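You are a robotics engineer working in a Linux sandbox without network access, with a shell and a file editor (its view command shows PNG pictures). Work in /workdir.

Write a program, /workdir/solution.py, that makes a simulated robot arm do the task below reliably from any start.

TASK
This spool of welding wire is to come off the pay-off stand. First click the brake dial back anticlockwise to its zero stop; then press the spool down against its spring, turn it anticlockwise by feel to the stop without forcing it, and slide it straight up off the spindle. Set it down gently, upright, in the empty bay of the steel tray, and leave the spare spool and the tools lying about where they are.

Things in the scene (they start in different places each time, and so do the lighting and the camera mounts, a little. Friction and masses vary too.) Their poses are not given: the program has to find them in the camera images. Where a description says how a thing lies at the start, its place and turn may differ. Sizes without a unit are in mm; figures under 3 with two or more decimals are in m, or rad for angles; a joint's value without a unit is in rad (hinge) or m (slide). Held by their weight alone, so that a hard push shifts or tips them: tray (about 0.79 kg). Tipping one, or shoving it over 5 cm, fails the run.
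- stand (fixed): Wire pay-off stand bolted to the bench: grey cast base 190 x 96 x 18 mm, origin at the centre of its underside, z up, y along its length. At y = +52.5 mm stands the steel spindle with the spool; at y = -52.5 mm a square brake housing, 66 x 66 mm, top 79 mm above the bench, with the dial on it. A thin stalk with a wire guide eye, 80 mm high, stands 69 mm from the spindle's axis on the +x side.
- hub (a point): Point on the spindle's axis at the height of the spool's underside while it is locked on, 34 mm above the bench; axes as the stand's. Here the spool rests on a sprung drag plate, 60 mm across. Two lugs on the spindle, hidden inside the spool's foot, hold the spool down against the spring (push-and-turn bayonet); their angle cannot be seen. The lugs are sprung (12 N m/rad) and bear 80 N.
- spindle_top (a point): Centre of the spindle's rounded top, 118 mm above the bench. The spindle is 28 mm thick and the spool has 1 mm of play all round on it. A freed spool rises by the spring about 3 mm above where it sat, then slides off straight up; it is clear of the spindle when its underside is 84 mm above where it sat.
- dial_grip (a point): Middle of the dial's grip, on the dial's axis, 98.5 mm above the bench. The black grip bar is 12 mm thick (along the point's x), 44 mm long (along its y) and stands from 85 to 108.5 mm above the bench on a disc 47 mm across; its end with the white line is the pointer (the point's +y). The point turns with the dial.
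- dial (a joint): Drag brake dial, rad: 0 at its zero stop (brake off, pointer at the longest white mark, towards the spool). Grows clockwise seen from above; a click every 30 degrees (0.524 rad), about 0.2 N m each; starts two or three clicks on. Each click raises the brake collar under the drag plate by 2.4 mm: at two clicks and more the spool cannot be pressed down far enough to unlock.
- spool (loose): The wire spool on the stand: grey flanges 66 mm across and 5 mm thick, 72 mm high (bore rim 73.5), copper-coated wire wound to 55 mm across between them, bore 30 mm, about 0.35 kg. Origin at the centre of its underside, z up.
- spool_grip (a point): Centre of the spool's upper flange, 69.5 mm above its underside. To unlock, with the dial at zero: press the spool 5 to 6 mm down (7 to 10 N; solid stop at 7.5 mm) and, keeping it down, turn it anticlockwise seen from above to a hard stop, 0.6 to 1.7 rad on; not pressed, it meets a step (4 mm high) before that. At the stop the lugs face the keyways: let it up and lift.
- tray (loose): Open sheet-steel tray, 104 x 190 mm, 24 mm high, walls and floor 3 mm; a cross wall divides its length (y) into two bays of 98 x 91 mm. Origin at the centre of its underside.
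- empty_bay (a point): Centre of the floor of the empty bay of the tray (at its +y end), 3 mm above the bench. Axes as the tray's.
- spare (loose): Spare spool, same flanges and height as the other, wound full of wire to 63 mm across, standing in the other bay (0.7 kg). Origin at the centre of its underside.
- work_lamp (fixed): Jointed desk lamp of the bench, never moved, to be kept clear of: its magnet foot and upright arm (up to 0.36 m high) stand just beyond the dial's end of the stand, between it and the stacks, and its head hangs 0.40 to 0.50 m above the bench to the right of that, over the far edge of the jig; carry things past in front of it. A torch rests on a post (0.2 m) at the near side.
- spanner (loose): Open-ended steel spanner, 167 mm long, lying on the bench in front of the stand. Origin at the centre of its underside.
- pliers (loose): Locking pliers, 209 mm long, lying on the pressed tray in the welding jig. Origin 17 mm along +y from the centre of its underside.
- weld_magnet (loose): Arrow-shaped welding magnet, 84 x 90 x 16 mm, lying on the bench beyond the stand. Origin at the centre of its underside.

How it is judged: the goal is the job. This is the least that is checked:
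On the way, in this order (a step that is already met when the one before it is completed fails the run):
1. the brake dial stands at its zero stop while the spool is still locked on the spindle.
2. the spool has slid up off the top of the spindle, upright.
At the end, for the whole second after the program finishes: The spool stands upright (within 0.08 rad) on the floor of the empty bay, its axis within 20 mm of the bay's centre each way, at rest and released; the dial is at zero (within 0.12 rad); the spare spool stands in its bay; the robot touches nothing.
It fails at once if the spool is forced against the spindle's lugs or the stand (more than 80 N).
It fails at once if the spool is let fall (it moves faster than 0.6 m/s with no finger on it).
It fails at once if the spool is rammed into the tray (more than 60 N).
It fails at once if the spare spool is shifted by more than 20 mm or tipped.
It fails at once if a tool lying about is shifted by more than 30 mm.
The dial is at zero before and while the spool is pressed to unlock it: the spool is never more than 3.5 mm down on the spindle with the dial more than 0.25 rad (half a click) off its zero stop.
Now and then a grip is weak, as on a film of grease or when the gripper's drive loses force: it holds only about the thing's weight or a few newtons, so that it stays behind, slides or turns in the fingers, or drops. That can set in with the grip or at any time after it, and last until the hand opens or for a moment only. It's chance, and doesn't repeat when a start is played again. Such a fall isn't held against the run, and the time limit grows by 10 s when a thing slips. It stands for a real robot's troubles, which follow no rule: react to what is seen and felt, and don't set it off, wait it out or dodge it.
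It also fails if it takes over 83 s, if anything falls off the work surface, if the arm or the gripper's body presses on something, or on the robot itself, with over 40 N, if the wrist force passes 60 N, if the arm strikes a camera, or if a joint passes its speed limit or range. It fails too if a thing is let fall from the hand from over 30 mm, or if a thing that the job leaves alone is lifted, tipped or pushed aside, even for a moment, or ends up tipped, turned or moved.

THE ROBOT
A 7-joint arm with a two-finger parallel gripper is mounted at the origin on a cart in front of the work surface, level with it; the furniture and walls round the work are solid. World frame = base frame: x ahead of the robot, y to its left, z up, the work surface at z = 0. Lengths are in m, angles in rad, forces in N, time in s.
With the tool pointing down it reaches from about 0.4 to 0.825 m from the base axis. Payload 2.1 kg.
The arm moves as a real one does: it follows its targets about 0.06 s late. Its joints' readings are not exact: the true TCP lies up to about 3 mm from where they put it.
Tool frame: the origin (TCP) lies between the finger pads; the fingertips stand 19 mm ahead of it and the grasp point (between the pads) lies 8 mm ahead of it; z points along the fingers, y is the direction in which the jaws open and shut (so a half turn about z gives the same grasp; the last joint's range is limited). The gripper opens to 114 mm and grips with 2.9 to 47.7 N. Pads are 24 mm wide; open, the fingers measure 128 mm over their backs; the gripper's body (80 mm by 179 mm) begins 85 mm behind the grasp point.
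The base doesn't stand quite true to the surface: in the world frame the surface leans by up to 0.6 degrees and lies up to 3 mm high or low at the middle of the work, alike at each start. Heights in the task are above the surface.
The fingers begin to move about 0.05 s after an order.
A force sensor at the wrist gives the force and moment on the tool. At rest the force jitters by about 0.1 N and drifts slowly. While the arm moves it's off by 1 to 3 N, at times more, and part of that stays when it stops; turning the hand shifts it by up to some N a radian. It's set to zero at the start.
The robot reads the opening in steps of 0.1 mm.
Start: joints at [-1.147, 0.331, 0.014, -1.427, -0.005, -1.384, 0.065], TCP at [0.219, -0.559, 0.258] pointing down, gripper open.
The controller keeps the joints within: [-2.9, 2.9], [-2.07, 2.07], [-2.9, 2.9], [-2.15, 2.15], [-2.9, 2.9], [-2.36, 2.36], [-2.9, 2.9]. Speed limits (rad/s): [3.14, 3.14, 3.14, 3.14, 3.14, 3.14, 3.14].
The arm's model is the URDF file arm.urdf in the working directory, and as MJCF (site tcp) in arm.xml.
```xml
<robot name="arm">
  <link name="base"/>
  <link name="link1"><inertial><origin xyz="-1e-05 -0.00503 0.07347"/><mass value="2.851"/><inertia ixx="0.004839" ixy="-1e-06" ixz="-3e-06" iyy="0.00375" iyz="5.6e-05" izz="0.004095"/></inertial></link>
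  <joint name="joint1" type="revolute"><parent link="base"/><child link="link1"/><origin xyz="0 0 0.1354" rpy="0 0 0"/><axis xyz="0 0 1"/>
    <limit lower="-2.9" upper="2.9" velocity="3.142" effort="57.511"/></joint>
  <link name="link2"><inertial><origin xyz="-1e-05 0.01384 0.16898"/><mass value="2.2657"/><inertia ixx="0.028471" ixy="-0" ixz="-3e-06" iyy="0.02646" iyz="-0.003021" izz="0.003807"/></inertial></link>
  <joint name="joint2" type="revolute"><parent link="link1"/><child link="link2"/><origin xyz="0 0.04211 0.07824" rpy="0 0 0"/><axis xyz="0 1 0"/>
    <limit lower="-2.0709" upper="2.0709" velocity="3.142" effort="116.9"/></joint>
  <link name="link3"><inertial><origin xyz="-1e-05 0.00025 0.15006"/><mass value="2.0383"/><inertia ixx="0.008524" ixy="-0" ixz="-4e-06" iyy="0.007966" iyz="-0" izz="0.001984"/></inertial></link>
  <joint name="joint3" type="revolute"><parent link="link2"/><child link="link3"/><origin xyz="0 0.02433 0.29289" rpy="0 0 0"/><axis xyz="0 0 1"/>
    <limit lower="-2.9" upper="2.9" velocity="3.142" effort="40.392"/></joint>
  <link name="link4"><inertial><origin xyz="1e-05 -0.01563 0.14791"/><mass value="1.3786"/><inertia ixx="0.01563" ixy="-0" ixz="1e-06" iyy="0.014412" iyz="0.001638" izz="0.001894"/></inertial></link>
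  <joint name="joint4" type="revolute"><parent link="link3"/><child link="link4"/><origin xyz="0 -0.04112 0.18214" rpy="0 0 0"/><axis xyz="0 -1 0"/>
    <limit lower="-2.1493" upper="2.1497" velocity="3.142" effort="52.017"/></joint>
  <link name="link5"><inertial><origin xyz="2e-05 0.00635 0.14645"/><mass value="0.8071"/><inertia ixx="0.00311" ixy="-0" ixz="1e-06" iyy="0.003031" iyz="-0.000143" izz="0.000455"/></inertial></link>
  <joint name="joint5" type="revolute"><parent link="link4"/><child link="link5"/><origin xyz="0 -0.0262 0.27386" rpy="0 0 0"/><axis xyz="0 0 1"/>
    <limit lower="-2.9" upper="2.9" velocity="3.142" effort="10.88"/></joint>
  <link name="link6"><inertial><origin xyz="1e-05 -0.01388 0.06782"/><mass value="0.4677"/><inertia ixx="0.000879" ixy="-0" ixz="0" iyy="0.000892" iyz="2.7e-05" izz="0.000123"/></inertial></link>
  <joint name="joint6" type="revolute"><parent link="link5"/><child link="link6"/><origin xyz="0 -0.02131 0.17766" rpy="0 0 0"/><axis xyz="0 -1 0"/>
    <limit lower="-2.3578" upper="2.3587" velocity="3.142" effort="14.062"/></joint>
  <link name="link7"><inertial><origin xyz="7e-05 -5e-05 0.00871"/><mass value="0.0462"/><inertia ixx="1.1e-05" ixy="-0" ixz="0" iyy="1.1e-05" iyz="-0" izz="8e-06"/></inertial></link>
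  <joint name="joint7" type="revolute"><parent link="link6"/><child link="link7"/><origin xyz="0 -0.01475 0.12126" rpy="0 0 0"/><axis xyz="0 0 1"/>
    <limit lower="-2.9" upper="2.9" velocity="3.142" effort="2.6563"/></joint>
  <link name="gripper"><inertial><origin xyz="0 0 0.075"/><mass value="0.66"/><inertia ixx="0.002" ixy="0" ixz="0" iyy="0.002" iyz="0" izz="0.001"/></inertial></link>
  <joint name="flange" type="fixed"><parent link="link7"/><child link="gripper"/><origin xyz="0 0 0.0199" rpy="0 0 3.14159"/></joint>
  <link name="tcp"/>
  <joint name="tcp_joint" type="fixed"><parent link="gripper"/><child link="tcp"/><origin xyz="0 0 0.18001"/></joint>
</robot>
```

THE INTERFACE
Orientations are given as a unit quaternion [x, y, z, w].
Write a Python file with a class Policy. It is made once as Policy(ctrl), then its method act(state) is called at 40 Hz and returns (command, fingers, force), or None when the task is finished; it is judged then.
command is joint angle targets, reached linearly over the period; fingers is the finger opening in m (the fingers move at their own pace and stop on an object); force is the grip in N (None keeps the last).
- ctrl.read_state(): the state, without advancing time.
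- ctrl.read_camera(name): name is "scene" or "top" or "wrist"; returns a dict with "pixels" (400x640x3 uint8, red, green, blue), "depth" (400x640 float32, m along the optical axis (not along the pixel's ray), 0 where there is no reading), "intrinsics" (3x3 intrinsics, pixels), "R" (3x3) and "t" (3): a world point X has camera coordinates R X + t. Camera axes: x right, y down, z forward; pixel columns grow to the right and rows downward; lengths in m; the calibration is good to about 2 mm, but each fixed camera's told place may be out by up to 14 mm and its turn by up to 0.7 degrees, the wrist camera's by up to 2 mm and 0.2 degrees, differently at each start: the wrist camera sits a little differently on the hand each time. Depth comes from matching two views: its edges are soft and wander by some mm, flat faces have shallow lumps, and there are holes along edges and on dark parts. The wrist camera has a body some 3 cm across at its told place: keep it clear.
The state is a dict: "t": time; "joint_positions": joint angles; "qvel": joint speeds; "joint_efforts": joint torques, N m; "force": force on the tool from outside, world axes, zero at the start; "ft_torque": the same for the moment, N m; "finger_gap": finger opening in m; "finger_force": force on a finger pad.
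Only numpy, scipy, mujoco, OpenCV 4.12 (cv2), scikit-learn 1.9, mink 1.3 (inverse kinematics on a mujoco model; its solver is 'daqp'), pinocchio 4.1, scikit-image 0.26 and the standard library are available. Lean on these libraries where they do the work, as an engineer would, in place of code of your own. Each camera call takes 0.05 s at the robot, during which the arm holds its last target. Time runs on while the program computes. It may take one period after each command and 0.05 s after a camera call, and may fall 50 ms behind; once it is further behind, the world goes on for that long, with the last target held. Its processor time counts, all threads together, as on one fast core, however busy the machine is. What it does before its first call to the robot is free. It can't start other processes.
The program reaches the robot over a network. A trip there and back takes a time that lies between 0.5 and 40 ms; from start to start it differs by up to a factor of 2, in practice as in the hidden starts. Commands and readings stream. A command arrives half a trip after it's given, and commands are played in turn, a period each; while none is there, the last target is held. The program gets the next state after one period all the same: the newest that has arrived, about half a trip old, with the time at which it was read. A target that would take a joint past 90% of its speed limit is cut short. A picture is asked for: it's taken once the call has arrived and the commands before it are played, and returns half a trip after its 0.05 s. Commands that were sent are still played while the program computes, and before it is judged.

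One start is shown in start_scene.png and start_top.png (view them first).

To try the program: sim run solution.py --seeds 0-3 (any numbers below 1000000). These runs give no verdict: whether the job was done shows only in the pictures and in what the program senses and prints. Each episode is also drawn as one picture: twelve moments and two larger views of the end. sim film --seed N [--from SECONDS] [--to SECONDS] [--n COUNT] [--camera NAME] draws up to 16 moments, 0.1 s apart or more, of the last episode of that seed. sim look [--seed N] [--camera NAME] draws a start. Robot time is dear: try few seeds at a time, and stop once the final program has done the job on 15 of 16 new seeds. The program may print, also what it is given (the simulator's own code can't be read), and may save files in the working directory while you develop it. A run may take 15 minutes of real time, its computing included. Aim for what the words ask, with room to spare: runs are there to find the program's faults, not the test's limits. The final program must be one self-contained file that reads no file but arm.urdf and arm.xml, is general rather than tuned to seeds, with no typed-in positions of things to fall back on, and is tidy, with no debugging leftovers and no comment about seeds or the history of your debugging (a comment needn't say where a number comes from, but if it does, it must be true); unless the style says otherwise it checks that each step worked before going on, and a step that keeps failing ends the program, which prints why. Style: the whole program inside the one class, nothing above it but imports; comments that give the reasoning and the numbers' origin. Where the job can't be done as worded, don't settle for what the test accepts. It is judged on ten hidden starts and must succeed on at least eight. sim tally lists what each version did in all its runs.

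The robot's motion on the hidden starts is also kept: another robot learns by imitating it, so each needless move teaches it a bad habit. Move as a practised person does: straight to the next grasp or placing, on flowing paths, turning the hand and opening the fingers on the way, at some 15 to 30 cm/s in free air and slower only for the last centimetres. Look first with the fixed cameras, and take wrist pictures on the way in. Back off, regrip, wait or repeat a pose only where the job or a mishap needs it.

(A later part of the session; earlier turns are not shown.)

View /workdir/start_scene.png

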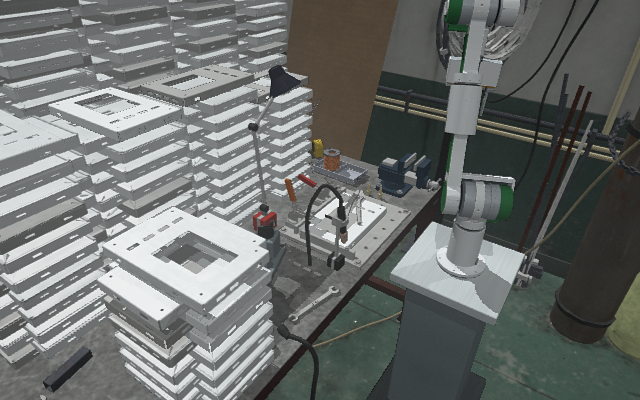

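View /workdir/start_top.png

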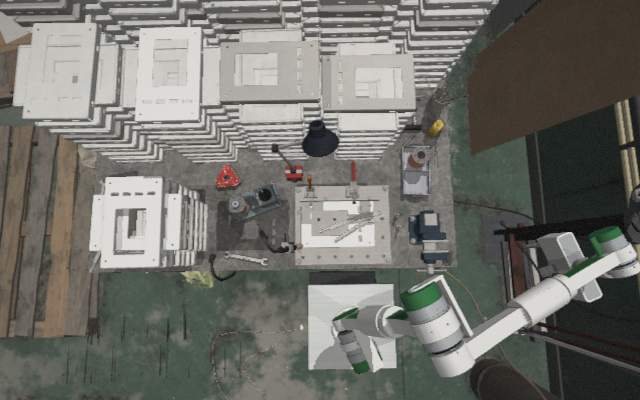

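```bash
cd /workdir; cat > solution.py <<'E'
import cv2
import mink
import mujoco
import numpy as np
from scipy import ndimage
from scipy.interpolate import BSpline
from scipy.optimize import minimize
from scipy.spatial.transform import Rotation


class Policy:
    """Zero the brake dial, unlock the spool, and stand it in the tray's empty bay.

    The job is one generator (job) that yields a command per control period.

    A hand pose is [x, y, z, yaw, lean] of the grasp point. Yaw is the heading of the
    tool's x axis (the wrist camera's side). Lean tips the hand about the jaws' axis
    towards that side; it leaves the pads upright, so it does not change a grasp, but
    it takes the hand's wide body away from whatever stands close to the work.
    """

    class Failed(Exception):
        """A step did not work; the message says why."""

    DT = 0.025
    UP = np.array([0.0, 0.0, 1.0, 0.0, 0.0])
    TURN = np.array([0.0, 0.0, 0.0, 1.0, 0.0])

    # Sizes from the task's description; heights are above the bench.
    GRASP_AHEAD = 0.008         # grasp point ahead of the TCP
    FLANGE_R = 0.033
    SPOOL_H = 0.072
    LOCKED_TOP = 0.106          # hub 34 + spool 72
    SPINDLE_TOP = 0.118
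    DIAL_TO_SPINDLE = 0.105
    HOUSING_TOP = 0.079
    HOUSING_HALF = 0.033
    BAR_TOP = 0.1085
    BAR_THICK = 0.012
    CLICK = np.pi / 6
    TRAY_RIM = 0.024
    TRAY_FLOOR = 0.003
    BAY_PITCH = 0.094           # bay 91 + cross wall 3
    BAY_WIDTH = 0.101           # bay 98 + one wall, so from wall centre to wall centre

    # The fingertips are 11 mm ahead of the grasp point. On the dial they stay 5 mm
    # above its disc; on the spool the flange lies well inside the pads.
    DIAL_GRASP_Z = 0.101
    SPOOL_GRASP_DEPTH = 0.007   # grasp point below the spool's top
    DIAL_OPEN = 0.050
    SPOOL_OPEN = 0.086          # 10 mm spare each side; backs 19 mm inside the wire guide
    DIAL_GRIP = 40.0            # a 0.2 N m click prises 24 mm pads apart with about 8 N
    SPOOL_GRIP = 35.0
    PRESS = 0.0058              # middle of the window between the step (4) and the stop (7.5)
    FULL_TURN = 1.85            # the latest stop (1.7 rad) and the give of lugs and pads

    SPEED = 0.28                # m/s in free air
    YAW_SPEED = 1.6             # rad/s, half of the joints' limit
    ACCEL = 0.7
    LOOK_SPEED = 0.05           # a picture holds the arm briefly, which is smooth at this pace
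    VOXEL = 0.007
    MAP_LOW = np.array([0.10, -0.70, 0.0])      # the arm's reach over the bench
    MAP_HIGH = np.array([0.90, 0.70, 0.68])
    TRIES = 4

    def __init__(self, ctrl):
        self.ctrl = ctrl
        self.model = mujoco.MjModel.from_xml_path("arm.xml")
        self.target = mink.Configuration(self.model)
        self.measured = mink.Configuration(self.model)
        self.tool_task = mink.FrameTask("tcp", "site", position_cost=1.0, orientation_cost=0.5)
        # The spare freedom is used to keep joint 3 near zero, that is, the elbow up.
        self.elbow_task = mink.PostureTask(self.model, cost=[0, 0, 3e-3, 0, 0, 0, 0])
        self.elbow_task.set_target(np.zeros(7))
        self.limits = [mink.ConfigurationLimit(self.model, min_distance_from_limits=0.02)]
        self.opening, self.grip = None, self.DIAL_GRIP
        self.map_shift = np.zeros(3)
        self.free_air = []
        self.sensor_bias = np.zeros(3)
        self.steps = self.job()

    def act(self, state):
        self.state = state
        self.measured.update(state["joint_positions"])
        try:
            return next(self.steps, None)
        except self.Failed as why:
            print(f"Stopped at {state['t']:.1f} s: {why}")
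            return None

    # ------------------------------------------------------------------ the job

    def job(self):
        self.target.update(self.state["joint_positions"])
        self.pose, self.speed = self.hand(), 0.0
        self.opening = self.state["finger_gap"]
        self.survey()
        yield from self.zero_dial()
        yield from self.take_spool()
        yield from self.place_spool()
        print(f"Done at {self.state['t']:.1f} s: the dial is at zero and the spool is in its bay.")

    def zero_dial(self):
        # The pointer starts two or three clicks on; come in half-way between the two.
        _, lean = self.choose_dial_grasp(self.stand_yaw - 3 * self.CLICK)
        hover = np.r_[self.dial + [0, 0, self.DIAL_GRASP_Z + 0.10],
                      self.stand_yaw - 2.5 * self.CLICK, lean]
        self.opening = 0.07
        yield from self.follow(self.route(hover, arrive=0.05), self.LOOK_SPEED, learn=True)
        view = self.look("wrist")
        self.refine_stand(view)
        pointer = self.find_pointer(view)

        for attempt in range(self.TRIES):
            if abs(pointer - self.stand_yaw) < 0.1:
                return
            yaw, lean = self.choose_dial_grasp(pointer)
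            grasp = np.r_[self.dial + [0, 0, self.DIAL_GRASP_Z], yaw, lean]
            self.opening = self.DIAL_OPEN
            yield from self.follow(self.glide(grasp, arrive=0.04 if attempt == 0 else 0.0))
            if (yield from self.close_on(self.BAR_THICK, self.DIAL_GRIP)):
                # Clicks take 0.2 N m, so twice that is the stop. It is expected where the
                # pointer faces the spool, and the hand slows down for it.
                yield from self.turn_to_stop(self.stand_yaw + 0.12, torque=0.45,
                                             slow_from=self.stand_yaw - 0.12, rate=1.0)
            yield from self.open_to(self.SPOOL_OPEN, clear=0.035)
            pointer = self.find_pointer(self.look("wrist"))
        if abs(pointer - self.stand_yaw) >= 0.1:
            raise self.Failed("the dial will not turn back to its zero stop")

    def take_spool(self):
        top = self.spool_top
        for attempt in range(2 * self.TRIES):
            start, end, lean = self.choose_spool_grasp(top)
            grasp = np.r_[top - [0, 0, self.SPOOL_GRASP_DEPTH], start, lean]
            if attempt == 0:
                yield from self.follow(self.route(grasp, leave=0.06, arrive=0.06, tight=True))
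            else:
                yield from self.follow(self.glide(grasp))
            if (yield from self.close_on(2 * self.FLANGE_R, self.SPOOL_GRIP)):
                if (yield from self.unlock(end)) and (yield from self.slide_off()):
                    return
            yield from self.open_to(self.SPOOL_OPEN, clear=0.078)
            top = self.find_disc(self.look("wrist"), top, rise=(-0.004, 0.015))
            if top is None:
                raise self.Failed("the spool is no longer on the spindle")
        raise self.Failed("the spool will not come off the spindle")

    def unlock(self, last_yaw):
        """Press the spool down and turn it. True if it met the stop while held down."""
        self.seat = self.pose[2]
        for u in self.ease(0.5):
            self.pose[2] = self.seat - u * self.PRESS
            yield self.comply()
        for _ in range(5):
            yield self.comply()
        pressed = self.force()[2]
        print("pressed", pressed, self.seat - self.hand()[2])
        stopped = False
        if pressed > 4.5:       # the spring needs 7 N or more; less means the pads slid
            stopped = yield from self.turn_to_stop(last_yaw, torque=0.35, rate=0.7,
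                                                   least_press=0.55 * pressed)
        if not stopped:
            low = self.pose[2]
            for u in self.ease(0.3):
                self.pose[2] = low + u * (self.seat - low)
                yield self.comply()
        return stopped

    def slide_off(self):
        """Draw the spool up the spindle. False if the lugs hold it or it stays behind."""
        clear = self.seat + 0.084 + 0.010
        speed = 0.0
        while self.pose[2] < clear:
            # Creep until the lugs are inside the keyways: a locked spool stops dead.
            risen = self.pose[2] - self.seat
            speed = min(speed + 0.4 * self.DT, 0.022 if risen < 0.006 else 0.12)
            self.pose[2] += speed * self.DT
            yield self.comply()
            if self.force()[2] < -14.0:
                print("The spool is still held on the spindle; unlocking again.")
                self.pose[2] = self.hand()[2] - 0.002
                yield from self.wait(0.15)
                return False
            if not self.holding():
                print("The spool slipped from the fingers on the spindle; gripping again.")
                return False
        self.speed = speed
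        return True

    def place_spool(self):
        depth = self.SPOOL_H - self.SPOOL_GRASP_DEPTH
        lean = self.pose[4]
        hover = np.r_[self.bay + self.map_shift + [0, 0, depth + 0.095], self.tray_yaw, lean]
        yield from self.follow(self.route(hover, leave=0.04, arrive=0.04, holding=True),
                               self.LOOK_SPEED)
        self.refine_tray(self.look("wrist"))
        rest = np.r_[self.bay + [0, 0, self.TRAY_FLOOR + depth], self.tray_yaw, lean]
        yield from self.follow(self.glide(rest + 0.008 * self.UP, arrive=0.05), 0.018)
        self.tare()
        while self.force()[2] < 3.0:
            if self.pose[2] < rest[2] - 0.008:
                raise self.Failed("the spool did not meet the tray's floor")
            self.pose[2] -= 0.018 * self.DT
            yield self.command()
        print("touch", self.hand()[2] - rest[2])
        self.pose[2], self.speed = self.hand()[2], 0.0
        yield from self.wait(0.1)
        yield from self.open_to(self.SPOOL_OPEN, clear=0.076)
        yield from self.follow(self.glide(self.pose + 0.07 * self.UP))
        top = self.find_disc(self.look("wrist"), self.bay + [0, 0, self.TRAY_FLOOR + self.SPOOL_H])
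        print("placed", top - self.bay)

    # ------------------------------------------------------------------ by feel

    def hand(self):
        """The measured hand pose."""
        tcp = self.measured.get_transform_frame_to_world("tcp", "site")
        axes = tcp.rotation().as_matrix()
        yaw = np.arctan2(axes[0, 1], -axes[1, 1])
        point = tcp.translation() + self.GRASP_AHEAD * axes[:, 2]
        return np.r_[point, self.near(yaw, np.arctan2(point[1], point[0])), -np.arcsin(axes[2, 0])]

    def raw_force(self):
        """The wrist force without the part of the sensor's offset that turns with the hand."""
        return self.state["force"] - self.axes(self.hand()) @ self.sensor_bias

    def tare(self):
        self.zero_force, self.zero_torque = self.raw_force(), self.state["ft_torque"][2]

    def force(self):
        return self.raw_force() - self.zero_force

    def resistance(self):
        """Torque against an anticlockwise turn."""
        return self.zero_torque - self.state["ft_torque"][2]

    def holding(self):
        return abs(self.state["finger_gap"] - 2 * self.FLANGE_R) < 0.004

    def comply(self):
        """Command the pose, giving way sideways so that the part's own axis guides the hand."""
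        push = self.force()[:2]
        size = np.linalg.norm(push)
        if size > 1.5:          # below that it may be the sensor's error
            self.pose[:2] += push / size * min(0.0008 * (size - 1.5), 0.012) * self.DT
        return self.command()

    def close_on(self, width, grip):
        """Close the fingers. True if they stopped on something of that width."""
        self.opening, self.grip = 0.0, grip
        self.speed, gaps = 0.0, []
        for tick in range(80):
            if tick < 4:        # the arm settles before the fingers arrive
                self.tare()
            yield self.comply()
            gaps.append(self.state["finger_gap"])
            if tick > 8 and gaps[-4] - gaps[-1] < 0.0003:
                break
        print("closed", self.state["t"], gaps[-1], self.state["finger_force"], self.force())
        return abs(gaps[-1] - width) < 0.004

    def open_to(self, opening, clear):
        self.opening, self.speed = opening, 0.0
        for _ in range(60):
            yield self.command()
            if self.state["finger_gap"] > clear:
                return
        raise self.Failed("the fingers do not open")

    def turn_to_stop(self, last_yaw, torque, rate, slow_from=np.inf, least_press=-np.inf):
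        """Turn anticlockwise until the torque shows a stop; False if the grip or the room ran out."""
        gap, spin = self.state["finger_gap"], 0.0
        while self.pose[3] < last_yaw:
            spin = min(spin + 4.0 * self.DT, max(0.3, min(rate, 4.0 * (slow_from - self.pose[3]),
                                                         4.0 * (last_yaw - self.pose[3]))))
            self.pose[3] += spin * self.DT
            yield self.comply()
            if abs(self.state["finger_gap"] - gap) > 0.004 or self.force()[2] < least_press:
                print("The grip slipped while turning; gripping again.")
                return False
            if self.resistance() > torque:
                # Take back the target's lead over the hand, and the strain in the stop.
                self.pose[3] = self.hand()[3] - 0.015
                for _ in range(6):
                    yield self.comply()
                print("stop", self.state["t"], self.hand()[3] - self.stand_yaw, self.resistance())
                return True
        return False

    # ------------------------------------------------------------------ motion

    @staticmethod
    def near(angle, reference):
        return reference + (angle - reference + np.pi) % (2 * np.pi) - np.pi

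    @staticmethod
    def axes(pose):
        """Tool axes in the world for one pose or an (n, 5) array of them."""
        return Rotation.from_euler("ZY", pose[..., 3:]).as_matrix() * [1, -1, -1]

    def command(self):
        axes = self.axes(self.pose)
        self.tool_task.set_target(mink.SE3.from_rotation_and_translation(
            mink.SO3.from_matrix(axes), self.pose[:3] - self.GRASP_AHEAD * axes[:, 2]))
        for _ in range(2):
            step = mink.solve_ik(self.target, [self.tool_task, self.elbow_task], 1.0, "daqp",
                                 damping=1e-6, limits=self.limits)
            self.target.integrate_inplace(step, 1.0)
        return self.target.q, self.opening, self.grip

    def wait(self, seconds):
        for _ in range(round(seconds / self.DT)):
            yield self.command()

    def ease(self, seconds):
        u = np.linspace(0, 1, round(seconds / self.DT) + 1)[1:]
        return u * u * (3 - 2 * u)

    @staticmethod
    def basis(controls, samples):
        """Matrix from control points to samples of a clamped B-spline."""
        k = min(3, controls - 1)
        knots = np.r_[np.zeros(k), np.linspace(0, 1, controls - k + 1), np.ones(k)]
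        return BSpline.design_matrix(np.linspace(0, 1, samples), knots, k).toarray()

    def glide(self, goal, arrive=0.0):
        """Control points of a short move, whose last part, if asked, is straight down."""
        above = [goal + share * arrive * self.UP for share in (1.0, 0.5)] if arrive else []
        return np.array([self.pose, *above, goal])

    def follow(self, controls, end_speed=0.0, learn=False):
        """Run along a spline as fast as the speed and acceleration limits allow."""
        path = self.basis(len(controls), 300) @ controls
        # Turning counts as distance, scaled so that both speed limits coincide.
        arm = self.SPEED / self.YAW_SPEED
        legs = np.diff(path, axis=0) * [1, 1, 1, arm, 2 * arm]
        ds = np.linalg.norm(legs, axis=1) + 1e-9
        bend = np.linalg.norm(np.diff(legs / ds[:, None], axis=0), axis=1) / ds[1:]
        v = np.r_[self.speed, np.minimum(self.SPEED, np.sqrt(self.ACCEL / (bend + 1e-6))), end_speed]
        for i in range(1, len(v)):
            v[i] = min(v[i], np.sqrt(v[i - 1] ** 2 + 2 * self.ACCEL * ds[i - 1]))
        for i in range(len(v) - 2, -1, -1):     # braking is gentler: it ends near things
            v[i] = min(v[i], np.sqrt(v[i + 1] ** 2 + self.ACCEL * ds[i]))
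        times = np.r_[0, np.cumsum(2 * ds / (v[1:] + v[:-1]))]
        for t in np.linspace(0, times[-1], int(np.ceil(times[-1] / self.DT)) + 1)[1:]:
            self.pose = np.array([np.interp(t, times, column) for column in path.T])
            yield self.command()
            if learn:
                self.free_air.append((self.axes(self.hand()), self.state["force"]))
        self.speed = end_speed
        if learn:
            self.fit_sensor_bias()

    def fit_sensor_bias(self):
        """In free air the sensor reads axes @ bias + constant; a bias of unseen direction stays 0."""
        axes, forces = (np.array(column) for column in zip(*self.free_air))
        a = (axes - axes.mean(0)).reshape(-1, 3)
        b = (forces - forces.mean(0)).ravel()
        self.sensor_bias = np.linalg.solve(a.T @ a + 0.5 * np.eye(3), a.T @ b)
        print("bias", self.sensor_bias)

    # ------------------------------------------------------------------ keeping clear

    def hand_spheres(self, fingertips, holding):
        """Spheres (x, y, z, radius) about the grasp point, in tool axes, that fill the hand.

        Of the body's 80 mm, a slab takes 54 and a small boss opposite the camera the rest
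        (measured with the scene camera). Small spheres mark the slab's edges.
        """
        finger = (2 * self.FLANGE_R if holding else self.SPOOL_OPEN) / 2 + 0.002
        spheres = [(0, y, z, 0.027) for y in np.linspace(-0.063, 0.063, 5) for z in (-0.112, -0.16)]
        spheres += [(x, y, z, 0.005) for x in (-0.022, 0.022) for y in (-0.085, 0.085)
                    for z in np.linspace(-0.09, -0.18, 5)]
        spheres += [(x, y, -0.09, 0.005) for x in (-0.022, 0.022) for y in (-0.06, -0.03, 0, 0.03, 0.06)]
        spheres += [(-0.035, 0, -0.103, 0.022), (0.085, 0, -0.169, 0.022),      # boss, camera
                    (0, 0, -0.22, 0.025), (0, 0, -0.27, 0.025), (0, 0, -0.33, 0.06)]    # wrist
        heights = (-0.07, -0.05, -0.025, 0.0) if fingertips else (-0.07, -0.05)
        spheres += [(0, y, z, 0.012) for y in (-finger, finger) for z in heights]
        return np.array(spheres)

    def clearance(self, poses, fingertips=False, holding=False):
        """Distance from each sphere of the hand (and load) to the nearest thing, per pose."""
        spheres = self.hand_spheres(fingertips, holding)
        axes = self.axes(poses)
        points = poses[:, None, :3] + spheres[:, :3] @ axes.transpose(0, 2, 1)
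        radii = spheres[:, 3]
        if holding:             # the spool hangs upright whatever the lean
            rim = [(0.028 * np.cos(a), 0.028 * np.sin(a), -0.06) for a in np.arange(8) * np.pi / 4]
            load = np.array([(0, 0, -0.005), (0, 0, -0.032), *rim])
            points = np.concatenate([points, poses[:, None, :3] + load], axis=1)
            radii = np.r_[radii, self.FLANGE_R, self.FLANGE_R, [0.005] * 8]
        cells = (points - self.map_shift - self.MAP_LOW) / self.VOXEL
        free = ndimage.map_coordinates(self.distance, cells.reshape(-1, 3).T, order=1, mode="nearest")
        return free.reshape(len(poses), -1) - radii

    def reach_margin(self, poses):
        """How far (m) each pose is inside the elbow's range and the last joint's."""
        wrist = poses[:, :3] - 0.329 * self.axes(poses)[:, :, 2]
        span = np.linalg.norm(wrist - [0, 0, 0.214], axis=1)    # shoulder to wrist: 0.44..0.93
        twist = np.abs(poses[:, 3] - np.arctan2(wrist[:, 1], wrist[:, 0]))
        return np.minimum(np.minimum(span - 0.46, 0.89 - span), 0.1 * (2.6 - twist))

    def room(self, point, yaws, lean):
        """Clearance of the hand at a point for each yaw; negative where the arm cannot do it."""
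        poses = np.c_[np.tile(point, (len(yaws), 1)), yaws, np.full(len(yaws), lean)]
        return np.where(self.reach_margin(poses) > 0, self.clearance(poses).min(1), -0.05)

    def choose_dial_grasp(self, pointer):
        """The hand lies along the bar; it leans only as far as its sweep needs to be clear."""
        point = self.dial + [0, 0, self.DIAL_GRASP_Z]
        yaws = np.linspace(pointer, self.stand_yaw + 0.05, 16)
        leans = np.linspace(-0.4, 0.5, 10)
        rooms = np.array([self.room(point, yaws, lean).min() for lean in leans])
        best = np.argmax(np.minimum(rooms, 0.016) - 0.012 * np.abs(leans))
        print("dial lean", leans[best], rooms[best])
        return pointer, leans[best]

    def choose_spool_grasp(self, top):
        """First yaw, last yaw and lean of the best stroke for turning the spool.

        Any yaw grips a round flange. Best is an upright hand with room for the whole turn
        at a yaw between the present one and the tray's. Failing that the hand leans, and
        failing that the stroke is shorter and may have to be repeated.
        """
        step = self.FULL_TURN / 24
        yaws = np.arctan2(top[1], top[0]) + np.arange(-2.6, 2.6, step)
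        options = []
        for lean in np.linspace(-0.4, 0.4, 9):
            # The hand passes every height from the pressed spool to the top of the spindle.
            room = np.min([self.room(top + [0, 0, dz], yaws, lean) for dz in (-0.013, 0.03, 0.08)], 0)
            for n in (24, 20, 16, 13, 9):
                least = np.lib.stride_tricks.sliding_window_view(room, n + 1).min(1)
                first = yaws[:len(least)]
                travel = (first - self.pose[3]) ** 2 + 0.5 * (first + 1.15 - self.tray_yaw) ** 2
                cost = (np.maximum(0.025 - least, 0) * 40 + np.maximum(0.012 - least, 0) * 600
                        + 3.0 * abs(lean) + 0.12 * (24 - n) + 0.1 * travel)
                i = np.argmin(cost)
                options.append((cost[i], least[i], first[i], first[i] + n * step, lean))
        _, least, first, last, lean = min(options)
        print("spool grasp", np.round([least, first, last, lean], 3))
        if least < 0.004:
            raise self.Failed("there is no room for the hand round the spool")
        return first, last, lean

    def route(self, goal, leave=0.0, arrive=0.0, holding=False, tight=False):
        """Control points of a short smooth path to the goal that keeps the hand clear.

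        It leaves straight up and arrives straight down over the given lengths. A tight
        route starts and ends with the fingers round a part, so their tips are not checked.
        """
        shares = (0.5, 1.0) if tight else (1.0,)
        head = [self.pose] + [self.pose + s * leave * self.UP for s in shares if leave]
        tail = [goal + s * arrive * self.UP for s in shares[::-1]] + [goal]
        count = 1 if tight else 3
        line = np.linspace(head[-1], tail[0], count + 2)[1:-1]
        basis = self.basis(len(head) + count + len(tail), 20 if tight else 44)
        scale = np.array([1, 1, 1, 0.1, 0.3])   # metres that a unit of each coordinate is worth

        def controls(bends):
            middle = line + bends.reshape(-1, count, 5) / scale
            return np.concatenate([np.tile(head, (len(middle), 1, 1)), middle,
                                   np.tile(tail, (len(middle), 1, 1))], axis=1)

        def costs(bends):
            points = controls(bends)
            poses = (basis @ points).reshape(-1, 5)
            lack = np.maximum(0.03 - self.clearance(poses, not tight, holding), 0)
            strain = np.maximum(0.01 - self.reach_margin(poses), 0)
            crowding = ((lack ** 3).sum(1) / 0.03 + strain ** 2).reshape(len(points), -1).mean(1)
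            inner = points[:, len(head) - 1:len(head) + count + 1] * scale
            return (np.diff(inner, axis=1) ** 2).sum((1, 2)) + 2000 * crowding

        def cost_and_slope(bend):
            c = costs(np.vstack([bend, bend + 1e-4 * np.eye(len(bend))]))
            return c[0], (c[1:] - c[0]) / 1e-4

        # Thin things can be passed on either side or above, so try several first guesses.
        guesses = np.array([np.tile([dx, 0, dz, 0, 0], count) for dx in (0, -0.05, 0.05)
                            for dz in (0, 0.05, 0.1, 0.16)])
        best = minimize(cost_and_slope, guesses[np.argmin(costs(guesses))], jac=True,
                        method="L-BFGS-B", options={"maxfun": 25, "ftol": 1e-4}).x
        points = controls(best)[0]
        least = self.clearance(self.basis(len(points), 100) @ points, not tight, holding).min()
        print("route", round(least, 3))
        return points

    # ------------------------------------------------------------------ seeing

    def look(self, camera):
        """A picture, with the world point of every pixel (NaN where there is no depth)."""
        view = dict(self.ctrl.read_camera(camera))
        k = view["intrinsics"]
        depth = np.where(view["depth"] > 0, view["depth"], np.nan).astype(np.float32)
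        u = ((np.arange(depth.shape[1]) - k[0, 2]) / k[0, 0]).astype(np.float32)
        v = ((np.arange(depth.shape[0]) - k[1, 2]) / k[1, 1]).astype(np.float32)
        local = cv2.merge([depth * u, depth * v[:, None], depth])
        view["points"] = cv2.transform(local, np.c_[view["R"].T, -view["R"].T @ view["t"]])
        return view

    def look_from_top(self):
        """The top camera's picture, its pose corrected so that the bench is the plane z = 0."""
        view = self.look("top")
        points = view["points"][::2, ::2].reshape(-1, 3)
        inside = ((points[:, :2] > self.MAP_LOW[:2]) & (points[:, :2] < self.MAP_HIGH[:2])).all(1)
        low = points[inside & (np.abs(points[:, 2]) < 0.04)].astype(float)
        a = np.c_[low[:, :2], np.ones(len(low))]
        plane = np.array([0, 0, np.percentile(low[:, 2], 30)])
        for band in (0.015, 0.01, 0.007, 0.005, 0.005):
            on = np.abs(low[:, 2] - a @ plane) < band
            plane = np.linalg.lstsq(a[on], low[on, 2], rcond=None)[0]
        pivot = low[on].mean(0)
        turn = Rotation.from_rotvec([-plane[1], plane[0], 0]).as_matrix()
        move = pivot * [1, 1, 0] - turn @ pivot
        view["points"] = cv2.transform(view["points"], np.c_[turn, move])
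        view["R"] = view["R"] @ turn.T
        view["t"] = view["t"] - view["R"] @ move
        return view

    @staticmethod
    def heights_over(view, centre, half, cell):
        """Height seen through each cell of a level square: a plan, true to scale at centre's z.

        Rows run along x and columns along y, with the centre in the middle cell.
        """
        n = round(half / cell)
        corner = centre - [n * cell, n * cell, 0]
        r = view["R"]
        to_image = view["intrinsics"] @ np.c_[cell * r[:, 1], cell * r[:, 0], r @ corner + view["t"]]
        return cv2.warpPerspective(view["points"][..., 2], to_image, (2 * n + 1, 2 * n + 1),
                                   flags=cv2.INTER_NEAREST | cv2.WARP_INVERSE_MAP,
                                   borderValue=np.nan)

    @staticmethod
    def cells(half, cell, yaw=0.0):
        """Coordinates of a template's cells along and across the heading yaw."""
        n = round(half / cell)
        x, y = np.mgrid[-n:n + 1, -n:n + 1] * cell
        return x * np.cos(yaw) + y * np.sin(yaw), y * np.cos(yaw) - x * np.sin(yaw)

    @staticmethod
    def match(evidence, template):
        """Score of the template at every cell: 1 where all the evidence agrees with it."""
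        template = (template / np.abs(template).sum()).astype(np.float32)
        return cv2.filter2D(evidence.astype(np.float32), -1, template, borderType=cv2.BORDER_CONSTANT)

    @staticmethod
    def peak(score, centre, cell):
        index = np.unravel_index(np.argmax(score), score.shape)
        return score[index], centre + np.r_[(np.array(index) - len(score) // 2) * cell, 0]

    def match_top(self, view, centre, half, cell, outside, below, above):
        """Score map for a flat top at centre's height that stands free of its surroundings.

        outside is the template: each cell's signed distance from the top's outline. Depth
        edges wander, so the outline is blurred over 3 mm. Holes in the depth and things
        higher than the top, which may hide it, count neither for nor against.
        """
        rise = self.heights_over(view, centre, half, cell) - centre[2]
        evidence = np.select([rise < -below, rise < above], [-1.0, 1.0])
        return self.match(evidence, np.clip(-outside / 0.003, -1, 1) * (outside < 0.012))

    def find_disc(self, view, guess, rise=(-0.012, 0.012)):
        """Centre of the top of a spool's flange near the guess, in a wrist picture, or None."""
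        heights = self.heights_over(view, guess, 0.04, 0.002) - guess[2]
        heights = heights[(heights > rise[0]) & (heights < rise[1])]
        if len(heights) < 150:
            return None
        centre = guess + [0, 0, np.median(heights)]
        outside = np.hypot(*self.cells(0.045, 0.0007)) - self.FLANGE_R
        score, centre = self.peak(self.match_top(view, centre, 0.08, 0.0007, outside, 0.004, 0.016),
                                  centre, 0.0007)
        print("disc", round(score, 2), centre)
        return centre if score > 0.4 else None

    def find_bay(self, view, spare, headings, cell):
        """Score, centre and heading (towards the spare) of the empty bay beside a spool."""
        centre = spare * [1, 1, 0] + [0, 0, spare[2] - self.SPOOL_H - self.TRAY_FLOOR + self.TRAY_RIM]
        heights = self.heights_over(view, centre, 0.19, cell) - centre[2] + self.TRAY_RIM
        known = heights < self.TRAY_RIM + 0.012
        evidence = np.where(known, np.clip(heights, 0, self.TRAY_RIM) / self.TRAY_RIM, 0.15)
        x, y = self.cells(0.19, cell)
        found = []
        for yaw in headings:
            along, across = self.cells(0.085, cell, yaw)
            off_wall = np.abs(np.maximum(np.abs(along) - self.BAY_PITCH / 2,
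                                         np.abs(across) - self.BAY_WIDTH / 2))
            wall = np.exp(-(off_wall / 0.003) ** 2)
            beside = (off_wall > 0.006) & (off_wall < 0.014)
            score = 2 * self.match(evidence, wall / wall.sum() - beside / beside.sum())
            # The spare stands in the other bay, within its play of that bay's centre.
            fits = np.hypot(x + self.BAY_PITCH * np.cos(yaw), y + self.BAY_PITCH * np.sin(yaw)) < 0.02
            found.append((*self.peak(score * fits, centre, cell), yaw))
        score, bay, yaw = max(found, key=lambda entry: entry[0])
        return score, bay - [0, 0, self.TRAY_RIM], yaw

    def survey(self):
        """Find the stand and the tray, and map everything else, from the top camera."""
        view = self.look_from_top()
        cell, half = 0.003, 0.7
        middle = (self.MAP_LOW + self.MAP_HIGH) / 2 * [1, 1, 0]
        disc = np.hypot(*self.cells(0.048, cell)) - self.FLANGE_R + 0.002

        def tops(height, below, above):
            return self.match_top(view, middle + [0, 0, height], half, cell, disc, below, above)

        # The stand is a round top at the spool's height with the housing 105 mm from it.
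        spools, housings = tops(self.LOCKED_TOP, 0.012, 0.018), tops(self.HOUSING_TOP, 0.012, 0.026)
        ring = np.abs(np.hypot(*self.cells(0.11, cell)) - self.DIAL_TO_SPINDLE) < 0.004
        rows, columns = np.nonzero(ring)
        x, y = self.cells(half, cell)
        pairs = []
        for score, spool in self.peaks(spools, middle, cell):
            beside = np.abs(np.hypot(x + middle[0] - spool[0], y + middle[1] - spool[1])
                            - self.DIAL_TO_SPINDLE) < 0.004
            other, dial = self.peak(housings * beside, middle, cell)
            pairs.append((min(score, other), spool, dial))
        score, spool, self.dial = max(pairs, key=lambda pair: pair[0], default=(0, None, None))
        if score < 0.4:
            raise self.Failed("the top camera does not show the stand with its spool")
        self.spool_top = spool + [0, 0, self.LOCKED_TOP]
        self.stand_yaw = self.heading(self.dial, spool)
        print("stand", round(score, 2), self.dial, spool, self.stand_yaw)

        # The tray is a square of low walls beside a round top at the spare's height.
        height = self.TRAY_FLOOR + self.SPOOL_H
        trays = [(*self.find_bay(view, spare + [0, 0, height], np.radians(np.arange(-180, 180, 6)), cell),
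                  spare + [0, 0, height])
                 for _, spare in self.peaks(tops(height, 0.03, 0.008), middle, cell)[:3]]
        print("trays", [(round(t[0], 2), t[1].round(3), round(t[2], 2)) for t in trays])
        score, self.bay, self.tray_yaw, self.spare = max(trays, key=lambda tray: tray[0],
                                                         default=(0, None, None, None))
        if score < 0.08:
            raise self.Failed("the top camera does not show the tray with the spare")
        self.map_obstacles(view)

    def peaks(self, score, centre, cell):
        """The good local maxima of a score map, best first."""
        score, found = score.copy(), []
        while score.max() > 0.4 and len(found) < 6:
            found.append(self.peak(score, centre, cell))
            row, column = np.unravel_index(np.argmax(score), score.shape)
            cv2.circle(score, (int(column), int(row)), round(0.05 / cell), 0, -1)
        return found

    def heading(self, origin, to):
        """Direction from origin to a point, within half a turn of the arm's own direction there."""
        return self.near(np.arctan2(to[1] - origin[1], to[0] - origin[0]),
                         np.arctan2(origin[1], origin[0]))

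    def map_obstacles(self, view):
        """Grid of the distance to the nearest thing seen, the arm itself left out."""
        depth = np.where(view["depth"] > 0, view["depth"], 9.0).astype(np.float32)
        # Soft edges leave a veil of false points behind each thing; keep the near side only.
        points = view["points"][depth - cv2.erode(depth, np.ones((3, 3))) < 0.025]
        points = points[((points > self.MAP_LOW) & (points < self.MAP_HIGH)).all(1)]
        joints = np.vstack([self.measured.data.xpos, self.hand()[:3]])
        for a, b in zip(joints[:-1], joints[1:]):
            along = np.clip((points - a) @ (b - a) / ((b - a) @ (b - a)), 0, 1)
            points = points[np.linalg.norm(points - a - along[:, None] * (b - a), axis=1) > 0.13]
        solid = np.zeros(np.ceil((self.MAP_HIGH - self.MAP_LOW) / self.VOXEL).astype(int) + 1, bool)
        solid[tuple(np.round((points - self.MAP_LOW) / self.VOXEL).astype(int).T)] = True
        # What the camera cannot see under counts as solid, but for the lamp's head (from 0.40 m).
        under = round(0.37 / self.VOXEL)
        solid[..., under::-1] = np.logical_or.accumulate(solid[..., under::-1], axis=2)
        self.distance = (ndimage.distance_transform_edt(~solid) * self.VOXEL).astype(np.float32)

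    def refine_stand(self, view):
        """Place the spool and the dial from close by; the difference corrects the whole map."""
        spool = self.find_disc(view, self.spool_top)
        if spool is None:
            raise self.Failed("the wrist camera does not show the spool on the stand")
        shift = spool - self.spool_top
        along, across = self.cells(0.047, 0.0007, self.stand_yaw)
        square = np.maximum(np.abs(along), np.abs(across)) - self.HOUSING_HALF
        centre = self.dial + shift + [0, 0, self.HOUSING_TOP]
        score, housing = self.peak(self.match_top(view, centre, 0.065, 0.0007, square, 0.005, 0.009),
                                   centre, 0.0007)
        span = np.linalg.norm((spool - housing)[:2])
        print("housing", round(score, 2), housing, span, shift)
        if score < 0.3 or abs(span - self.DIAL_TO_SPINDLE) > 0.005:
            raise self.Failed("the wrist camera does not show the brake housing beside the spool")
        self.map_shift, self.spool_top = shift, spool
        self.dial = housing - [0, 0, self.HOUSING_TOP]
        self.stand_yaw = self.heading(housing, spool)

    def find_pointer(self, view):
        """Heading of the white line on top of the dial's black bar."""
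        offset = view["points"] - (self.dial + [0, 0, self.BAR_TOP]).astype(np.float32)
        radius2 = offset[..., 0] ** 2 + offset[..., 1] ** 2
        on_bar = (np.abs(offset[..., 2]) < 0.005) & (radius2 < 0.024 ** 2)
        grey = view["pixels"][on_bar].mean(1)
        if len(grey) < 100:
            raise self.Failed("the wrist camera does not show the dial's bar")
        white = offset[on_bar][grey > (np.median(grey) + np.percentile(grey, 99)) / 2].mean(0)
        pointer = self.near(np.arctan2(white[1], white[0]), self.stand_yaw - self.CLICK)
        print("pointer", len(grey), np.median(grey), np.percentile(grey, 99), white, (self.stand_yaw - pointer) / self.CLICK)
        return pointer

    def refine_tray(self, view):
        spare = self.find_disc(view, self.spare + self.map_shift)
        if spare is None:
            raise self.Failed("the wrist camera does not show the spare spool")
        score, bay, yaw = self.find_bay(view, spare, self.tray_yaw + np.radians(np.arange(-9, 10, 3)), 0.0015)
        print("bay", round(score, 2), bay, bay - self.bay - self.map_shift, yaw - self.tray_yaw)
        if score < 0.1:
            raise self.Failed("the wrist camera does not show the empty bay")
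        self.spare, self.bay, self.tray_yaw = spare, bay, yaw
E
cat > dev/off.py <<'E'
import sys,glob,pickle,time,numpy as np
sys.path.insert(0,'.')
from solution import Policy
np.set_printoptions(precision=3,suppress=True,linewidth=170)
class C:
    def __init__(s,d): s.d=d
    def read_camera(s,n): return s.d[n]
for f in sorted(glob.glob('data/g*.pkl')):
    print('==',f)
    d=pickle.load(open(f,'rb'));p=Policy(C(d));p.state=d['st'];p.measured.update(d['st']['joint_positions']);p.pose=p.hand()
    T=[time.process_time()];tk=lambda:T.append(time.process_time())
    try:
        p.survey();tk()
        _,lean=p.choose_dial_grasp(p.stand_yaw-3*p.CLICK);tk()
        h=np.r_[p.dial+[0,0,.2],p.stand_yaw-2.5*p.CLICK,lean];r=p.route(h,arrive=.05);tk()
        p.pose=np.r_[p.dial+[0,0,.101],p.stand_yaw,lean]
        a,b,lean=p.choose_spool_grasp(p.spool_top);tk()
        g=np.r_[p.spool_top-[0,0,.007],a,lean];p.route(g,leave=.06,arrive=.06,tight=True);tk()
        p.pose=g+[0,0,.094,min(1.2,b-a),0]
        r=p.route(np.r_[p.bay+[0,0,.16],p.tray_yaw,lean],leave=.04,arrive=.04,holding=True);tk()
        print(r[2:5].ravel());print('T',np.diff(T))
    except p.Failed as e: print('FAIL',e)
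E
OMP_NUM_THREADS=1 OPENBLAS_NUM_THREADS=1 python dev/off.py
```

```text
== data/g0.pkl
stand 0.72 [0.431 0.369 0.   ] [0.368 0.456 0.   ] 2.197539228005944
trays [(np.float32(0.15), array([0.455, 0.183, 0.   ]), np.float64(0.42)), (np.float32(0.25), array([ 0.533, -0.24 ,  0.   ]), np.float64(0.21)), (np.float32(0.12), array([ 0.611, -0.327,  0.   ]), np.float64(0.1))]
dial lean 0.0 0.021041414588689803
route 0.041
spool grasp [ 0.013  0.681  2.531 -0.2  ]
route 0.018
route 0.009
[ 0.411  0.282  0.227  1.462 -0.2    0.451  0.108  0.216  1.046 -0.2    0.492 -0.066  0.208  0.628 -0.2  ]
T [1.026 0.007 0.134 0.029 0.016 0.057]
== data/g02902.pkl
stand 0.72 [0.482 0.252 0.   ] [0.458 0.351 0.   ] 1.8086322542523474
trays [(np.float32(0.16), array([0.467, 0.168, 0.   ]), np.float64(0.31)), (np.float32(0.22), array([ 0.494, -0.285,  0.   ]), np.float64(0.21)), (np.float32(0.08), array([ 0.821, -0.363,  0.   ]), np.float64(2.83))]
dial lean 0.0 -0.009344536110758781
route 0.021
spool grasp [0.024 0.906 2.756 0.   ]
route 0.001
route 0.009
[ 0.43   0.194  0.221  1.631  0.006  0.444  0.034  0.211  1.158  0.003  0.469 -0.125  0.206  0.684  0.001]
T [0.848 0.006 0.099 0.029 0.025 0.139]
== data/g05608.pkl
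stand 0.65 [0.458 0.297 0.   ] [0.44  0.402 0.   ] 1.7405746007632352
trays [(np.float32(0.15), array([0.581, 0.309, 0.   ]), np.float64(-1.57)), (np.float32(0.24), array([ 0.506, -0.27 ,  0.   ]), np.float64(0.1)), (np.float32(0.1), array([ 0.83 , -0.348,  0.   ]), np.float64(2.93))]
dial lean 0.0 0.021828642934560775
route 0.027
spool grasp [0.024 0.838 2.688 0.   ]
route 0.022
route 0.009
[ 0.453  0.234  0.218  1.549 -0.002  0.471  0.066  0.209  1.068 -0.001  0.489 -0.102  0.207  0.588 -0.   ]
T [0.814 0.003 0.038 0.025 0.012 0.063]
== data/g05850.pkl
stand 0.81 [0.461 0.249 0.   ] [0.425 0.348 0.   ] 1.9195673303788041
trays [(np.float32(0.1), array([ 0.821, -0.369,  0.   ]), np.float64(2.83)), (np.float32(0.21), array([0.494, 0.168, 0.   ]), np.float64(0.42)), (np.float32(0.25), array([ 0.527, -0.255,  0.   ]), np.float64(0.31))]
dial lean 0.0 0.009129945077002048
route 0.026
spool grasp [ 0.023 -0.295  1.555  0.   ]
route 0.019
route 0.009
[ 0.438  0.196  0.219  0.795 -0.005  0.452  0.043  0.205  0.669 -0.02   0.481 -0.109  0.207  0.489 -0.032]
T [0.86  0.006 0.115 0.033 0.027 0.146]
== data/g06583.pkl
stand 0.81 [0.452 0.246 0.   ] [0.422 0.345 0.   ] 1.865030891906084
trays [(np.float32(0.17), array([0.458, 0.153, 0.   ]), np.float64(0.31)), (np.float32(0.12), array([ 0.611, -0.351,  0.   ]), np.float64(0.1)), (np.float32(0.25), array([ 0.527, -0.264,  0.   ]), np.float64(0.21))]
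dial lean 0.0 0.011539786010980605
route 0.027
spool grasp [0.021 0.937 2.787 0.   ]
route 0.019
route 0.009
[ 0.434  0.191  0.215  1.656 -0.015  0.449  0.033  0.209  1.17  -0.039  0.474 -0.124  0.213  0.682 -0.059]
T [0.84  0.006 0.087 0.031 0.021 0.152]
== data/g1.pkl
stand 0.77 [0.467 0.246 0.   ] [0.455 0.351 0.   ] 1.6845883339386045
trays [(np.float32(0.2), array([0.473, 0.159, 0.   ]), np.float64(0.31)), (np.float32(0.12), array([ 0.824, -0.372,  0.   ]), np.float64(2.83)), (np.float32(0.29), array([ 0.506, -0.285,  0.   ]), np.float64(-0.31))]
dial lean -0.09999999999999998 0.007362949550151825
route 0.026
spool grasp [ 0.025 -0.093  1.757  0.   ]
route 0.009
route 0.009
[ 0.451  0.192  0.222  0.757 -0.001  0.459  0.033  0.208  0.414  0.002  0.483 -0.126  0.204  0.049  0.001]
T [0.904 0.005 0.088 0.023 0.023 0.125]
== data/g14032.pkl
stand 0.7 [0.506 0.261 0.   ] [0.455 0.354 0.   ] 2.0724003809840177
trays [(np.float32(0.21), array([0.587, 0.291, 0.   ]), np.float64(-1.57)), (np.float32(0.1), array([ 0.638, -0.288,  0.   ]), np.float64(-0.31)), (np.float32(0.29), array([ 0.536, -0.288,  0.   ]), np.float64(0.21))]
dial lean 0.0 -0.010975110575556755
route 0.004
spool grasp [0.02  1.067 2.917 0.   ]
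route 0.024
route 0.004
[ 0.459  0.193  0.224  1.739 -0.003  0.479  0.032  0.21   1.225 -0.003  0.508 -0.128  0.205  0.717 -0.001]
T [0.824 0.005 0.131 0.029 0.013 0.174]
== data/g15246.pkl
stand 0.67 [0.449 0.246 0.   ] [0.407 0.339 0.   ] 1.9949907346986633
trays [(np.float32(0.13), array([0.563, 0.273, 0.   ]), np.float64(-1.68)), (np.float32(0.11), array([ 0.623, -0.306,  0.   ]), np.float64(-0.21)), (np.float32(0.27), array([ 0.512, -0.276,  0.   ]), np.float64(-0.31))]
dial lean 0.0 0.015765699446201323
route 0.026
spool grasp [ 0.023 -0.287  1.563  0.   ]
route 0.026
route 0.009
[ 0.416  0.182  0.214  0.66  -0.028  0.438  0.027  0.199  0.364 -0.034  0.477 -0.125  0.201  0.023 -0.019]
T [0.876 0.005 0.057 0.028 0.016 0.148]
== data/g19379.pkl
stand 0.6 [0.353 0.33  0.   ] [0.338 0.432 0.   ] 1.7168085845061718
trays [(np.float32(0.16), array([0.467, 0.135, 0.   ]), np.float64(0.63)), (np.float32(0.08), array([ 0.77 , -0.417,  0.   ]), np.float64(2.09)), (np.float32(0.3), array([ 0.503, -0.24 ,  0.   ]), np.float64(-0.1))]
dial lean 0.20000000000000007 0.019811054795980453
route 0.024
spool grasp [ 0.019  0.619  2.469 -0.2  ]
route 0.021
route 0.009
[ 0.389  0.267  0.228  1.335 -0.199  0.424  0.097  0.217  0.856 -0.2    0.462 -0.072  0.208  0.376 -0.2  ]
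T [1.032 0.004 0.068 0.023 0.009 0.063]
== data/g2.pkl
stand 0.64 [0.452 0.252 0.   ] [0.434 0.354 0.   ] 1.7454685258031368
trays [(np.float32(0.21), array([0.473, 0.168, 0.   ]), np.float64(0.31)), (np.float32(0.28), array([ 0.524, -0.258,  0.   ]), np.float64(0.1)), (np.float32(0.1), array([ 0.83 , -0.315,  0.   ]), np.float64(-3.14))]
dial lean 0.0 0.022352547273039817
route 0.026
spool grasp [ 0.025 -0.22   1.63   0.   ]
route 0.023
route 0.009
[ 0.447  0.202  0.22   0.779 -0.     0.464  0.047  0.205  0.567 -0.003  0.49  -0.107  0.205  0.333 -0.011]
T [0.759 0.004 0.052 0.022 0.018 0.146]
== data/g21022.pkl
stand 0.72 [0.452 0.309 0.   ] [0.398 0.396 0.   ] 2.1262900620604395
trays [(np.float32(0.15), array([0.572, 0.279, 0.   ]), np.float64(-1.57)), (np.float32(0.19), array([ 0.617, -0.318,  0.   ]), np.float64(-0.1)), (np.float32(0.28), array([ 0.518, -0.303,  0.   ]), np.float64(-0.21))]
dial lean 0.0 0.023584824874997138
route 0.032
spool grasp [0.022 0.958 2.808 0.   ]
route 0.024
route 0.009
[ 0.427  0.221  0.223  1.562 -0.001  0.456  0.046  0.213  0.97  -0.003  0.486 -0.129  0.208  0.381 -0.005]
T [1.055 0.006 0.123 0.016 0.02  0.07 ]
== data/g24036.pkl
stand 0.75 [0.482 0.288 0.   ] [0.464 0.393 0.   ] 1.7405746007632352
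trays [(np.float32(0.16), array([0.581, 0.3  , 0.   ]), np.float64(-1.68)), (np.float32(0.26), array([ 0.53 , -0.291,  0.   ]), np.float64(-0.21)), (np.float32(0.11), array([ 0.818, -0.267,  0.   ]), np.float64(-2.51))]
dial lean 0.0 0.008298124074935912
route 0.025
spool grasp [0.024 0.261 2.111 0.   ]
route 0.024
route 0.009
[ 0.451  0.223  0.219  1.015 -0.009  0.468  0.051  0.208  0.607 -0.006  0.499 -0.12   0.205  0.203 -0.002]
T [0.83  0.006 0.1   0.033 0.018 0.164]
== data/g3.pkl
stand 0.66 [0.446 0.237 0.   ] [0.401 0.333 0.   ] 2.0091328866528544
trays [(np.float32(0.18), array([0.467, 0.153, 0.   ]), np.float64(0.31)), (np.float32(0.28), array([ 0.545, -0.249,  0.   ]), np.float64(0.1)), (np.float32(0.1), array([ 0.641, -0.27 ,  0.   ]), np.float64(-0.63))]
dial lean 0.0 0.02413001552224159
route 0.027
spool grasp [ 0.024 -0.288  1.562  0.   ]
route 0.025
route 0.009
[ 0.421  0.185  0.226  0.706 -0.014  0.439  0.033  0.21   0.491 -0.038  0.479 -0.115  0.215  0.257 -0.052]
T [0.88  0.005 0.056 0.031 0.024 0.104]
== data/g4.pkl
stand 0.81 [0.398 0.315 0.   ] [0.377 0.42  0.   ] 1.7681918866447779
trays [(np.float32(0.16), array([0.563, 0.288, 0.   ]), np.float64(-1.57)), (np.float32(0.26), array([ 0.497, -0.306,  0.   ]), np.float64(0.21)), (np.float32(0.1), array([ 0.605, -0.309,  0.   ]), np.float64(-0.1))]
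dial lean 0.4 0.009494359493255614
route 0.026
spool grasp [ 0.024  0.86   2.71  -0.1  ]
route 0.013
route 0.009
[ 0.422  0.24   0.22   1.587 -0.103  0.441  0.057  0.208  1.122 -0.103  0.467 -0.125  0.206  0.669 -0.101]
T [0.885 0.005 0.052 0.027 0.019 0.068]
== data/g40572.pkl
stand 0.74 [0.464 0.252 0.   ] [0.431 0.351 0.   ] 1.8925468811915387
trays [(np.float32(0.15), array([0.554, 0.297, 0.   ]), np.float64(-1.57)), (np.float32(0.29), array([ 0.518, -0.267,  0.   ]), np.float64(0.31)), (np.float32(0.11), array([ 0.65 , -0.225,  0.   ]), np.float64(-0.84))]
dial lean 0.0 -0.005368749842047691
route 0.021
spool grasp [0.023 1.013 2.863 0.   ]
route 0.003
route 0.002
[ 0.421  0.197  0.225  1.738  0.002  0.436  0.042  0.209  1.259 -0.001  0.471 -0.114  0.207  0.795 -0.008]
T [0.89  0.006 0.09  0.032 0.032 0.156]
== data/g45116.pkl
stand 0.8 [0.392 0.297 0.   ] [0.368 0.402 0.   ] 1.7955074952095398
trays [(np.float32(0.17), array([0.572, 0.291, 0.   ]), np.float64(-1.68)), (np.float32(0.11), array([ 0.806, -0.282,  0.   ]), np.float64(-2.72)), (np.float32(0.11), array([ 0.869, -0.267,  0.   ]), np.float64(-1.99))]
dial lean 0.5 0.0015120563209056852
route 0.022
spool grasp [0.02  0.234 2.084 0.   ]
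route 0.004
route -0.026
[ 0.257  0.413  0.259  0.731 -0.027  0.144  0.426  0.261  0.062 -0.046  0.05   0.429  0.25  -0.62  -0.049]
T [0.822 0.005 0.033 0.027 0.019 0.226]
== data/g5.pkl
stand 0.73 [0.434 0.351 0.   ] [0.407 0.45  0.   ] 1.8370483759458223
trays [(np.float32(0.15), array([0.572, 0.288, 0.   ]), np.float64(-1.57)), (np.float32(0.13), array([ 0.614, -0.348,  0.   ]), np.float64(0.21)), (np.float32(0.23), array([ 0.5  , -0.282,  0.   ]), np.float64(0.31))]
dial lean 0.0 0.01581800065934658
route 0.044
spool grasp [ 0.017  0.702  2.552 -0.4  ]
route 0.016
route 0.003
[ 0.43   0.267  0.24   1.504 -0.4    0.453  0.084  0.224  1.107 -0.4    0.477 -0.099  0.211  0.71  -0.4  ]
T [0.925 0.005 0.143 0.027 0.011 0.067]
== data/g57278.pkl
stand 0.78 [0.455 0.321 0.   ] [0.434 0.423 0.   ] 1.773841544048362
trays [(np.float32(0.15), array([0.572, 0.294, 0.   ]), np.float64(-1.57)), (np.float32(0.11), array([ 0.818, -0.36 ,  0.   ]), np.float64(2.93)), (np.float32(0.25), array([ 0.485, -0.249,  0.   ]), np.float64(-0.21))]
dial lean 0.0 0.025208000913262366
route 0.026
spool grasp [ 0.025  0.716  2.566 -0.1  ]
route 0.028
route 0.003
[ 0.444  0.256  0.222  1.388 -0.1    0.457  0.088  0.21   0.859 -0.1    0.472 -0.081  0.207  0.323 -0.1  ]
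T [0.807 0.005 0.049 0.029 0.035 0.068]
== data/g58761.pkl
stand 0.76 [0.485 0.273 0.   ] [0.428 0.36  0.   ] 2.150799101002578
trays [(np.float32(0.17), array([0.491, 0.291, 0.   ]), np.float64(-0.94)), (np.float32(0.09), array([ 0.692, -0.216,  0.   ]), np.float64(-1.15)), (np.float32(0.27), array([ 0.494, -0.234,  0.   ]), np.float64(0.21))]
dial lean 0.0 -0.011276872128248214
route 0.004
spool grasp [ 0.026 -0.282  1.568  0.   ]
route 0.027
route 0.009
[ 0.443  0.211  0.223  0.748 -0.     0.458  0.063  0.212  0.575  0.     0.477 -0.086  0.207  0.389  0.   ]
T [0.757 0.003 0.076 0.016 0.014 0.053]
== data/g84143.pkl
stand 0.78 [0.425 0.291 0.   ] [0.407 0.396 0.   ] 1.7405746007632352
trays [(np.float32(0.18), array([0.575, 0.297, 0.   ]), np.float64(-1.57)), (np.float32(0.11), array([ 0.707, -0.231,  0.   ]), np.float64(-1.36)), (np.float32(0.28), array([ 0.518, -0.294,  0.   ]), np.float64(0.31))]
dial lean 0.0 -0.00787935522198677
route 0.044
spool grasp [0.024 0.176 2.026 0.   ]
route 0.004
route 0.009
[ 0.432  0.223  0.222  1.101 -0.002  0.461  0.051  0.214  0.839 -0.002  0.49  -0.122  0.208  0.579 -0.   ]
T [0.781 0.005 0.142 0.023 0.04  0.057]
== data/g88507.pkl
stand 0.64 [0.434 0.303 0.   ] [0.41  0.408 0.   ] 1.7955074952095398
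trays [(np.float32(0.16), array([0.464, 0.222, 0.   ]), np.float64(0.1)), (np.float32(0.24), array([ 0.521, -0.237,  0.   ]), np.float64(0.31)), (np.float32(0.1), array([ 0.809, -0.261,  0.   ]), np.float64(-2.3))]
dial lean 0.0 0.01020571857690811
route 0.034
spool grasp [0.024 0.187 2.037 0.   ]
route 0.01
route 0.003
[ 0.43   0.246  0.234  1.126 -0.011  0.452  0.083  0.221  0.864 -0.021  0.478 -0.079  0.213  0.601 -0.028]
T [0.799 0.006 0.122 0.029 0.016 0.115]
== data/g90360.pkl
stand 0.7 [0.497 0.267 0.   ] [0.446 0.36  0.   ] 2.0724003809840177
trays [(np.float32(0.19), array([0.479, 0.171, 0.   ]), np.float64(0.31)), (np.float32(0.11), array([ 0.71, -0.24,  0.  ]), np.float64(-1.26)), (np.float32(0.29), array([ 0.518, -0.282,  0.   ]), np.float64(0.21))]
dial lean 0.0 -0.007465183034539222
route 0.006
spool grasp [0.018 1.085 2.935 0.   ]
route 0.028
route 0.002
[ 0.438  0.2    0.226  1.754 -0.001  0.453  0.04   0.211  1.242 -0.     0.49  -0.121  0.208  0.727 -0.   ]
T [0.799 0.005 0.128 0.029 0.012 0.149]
```

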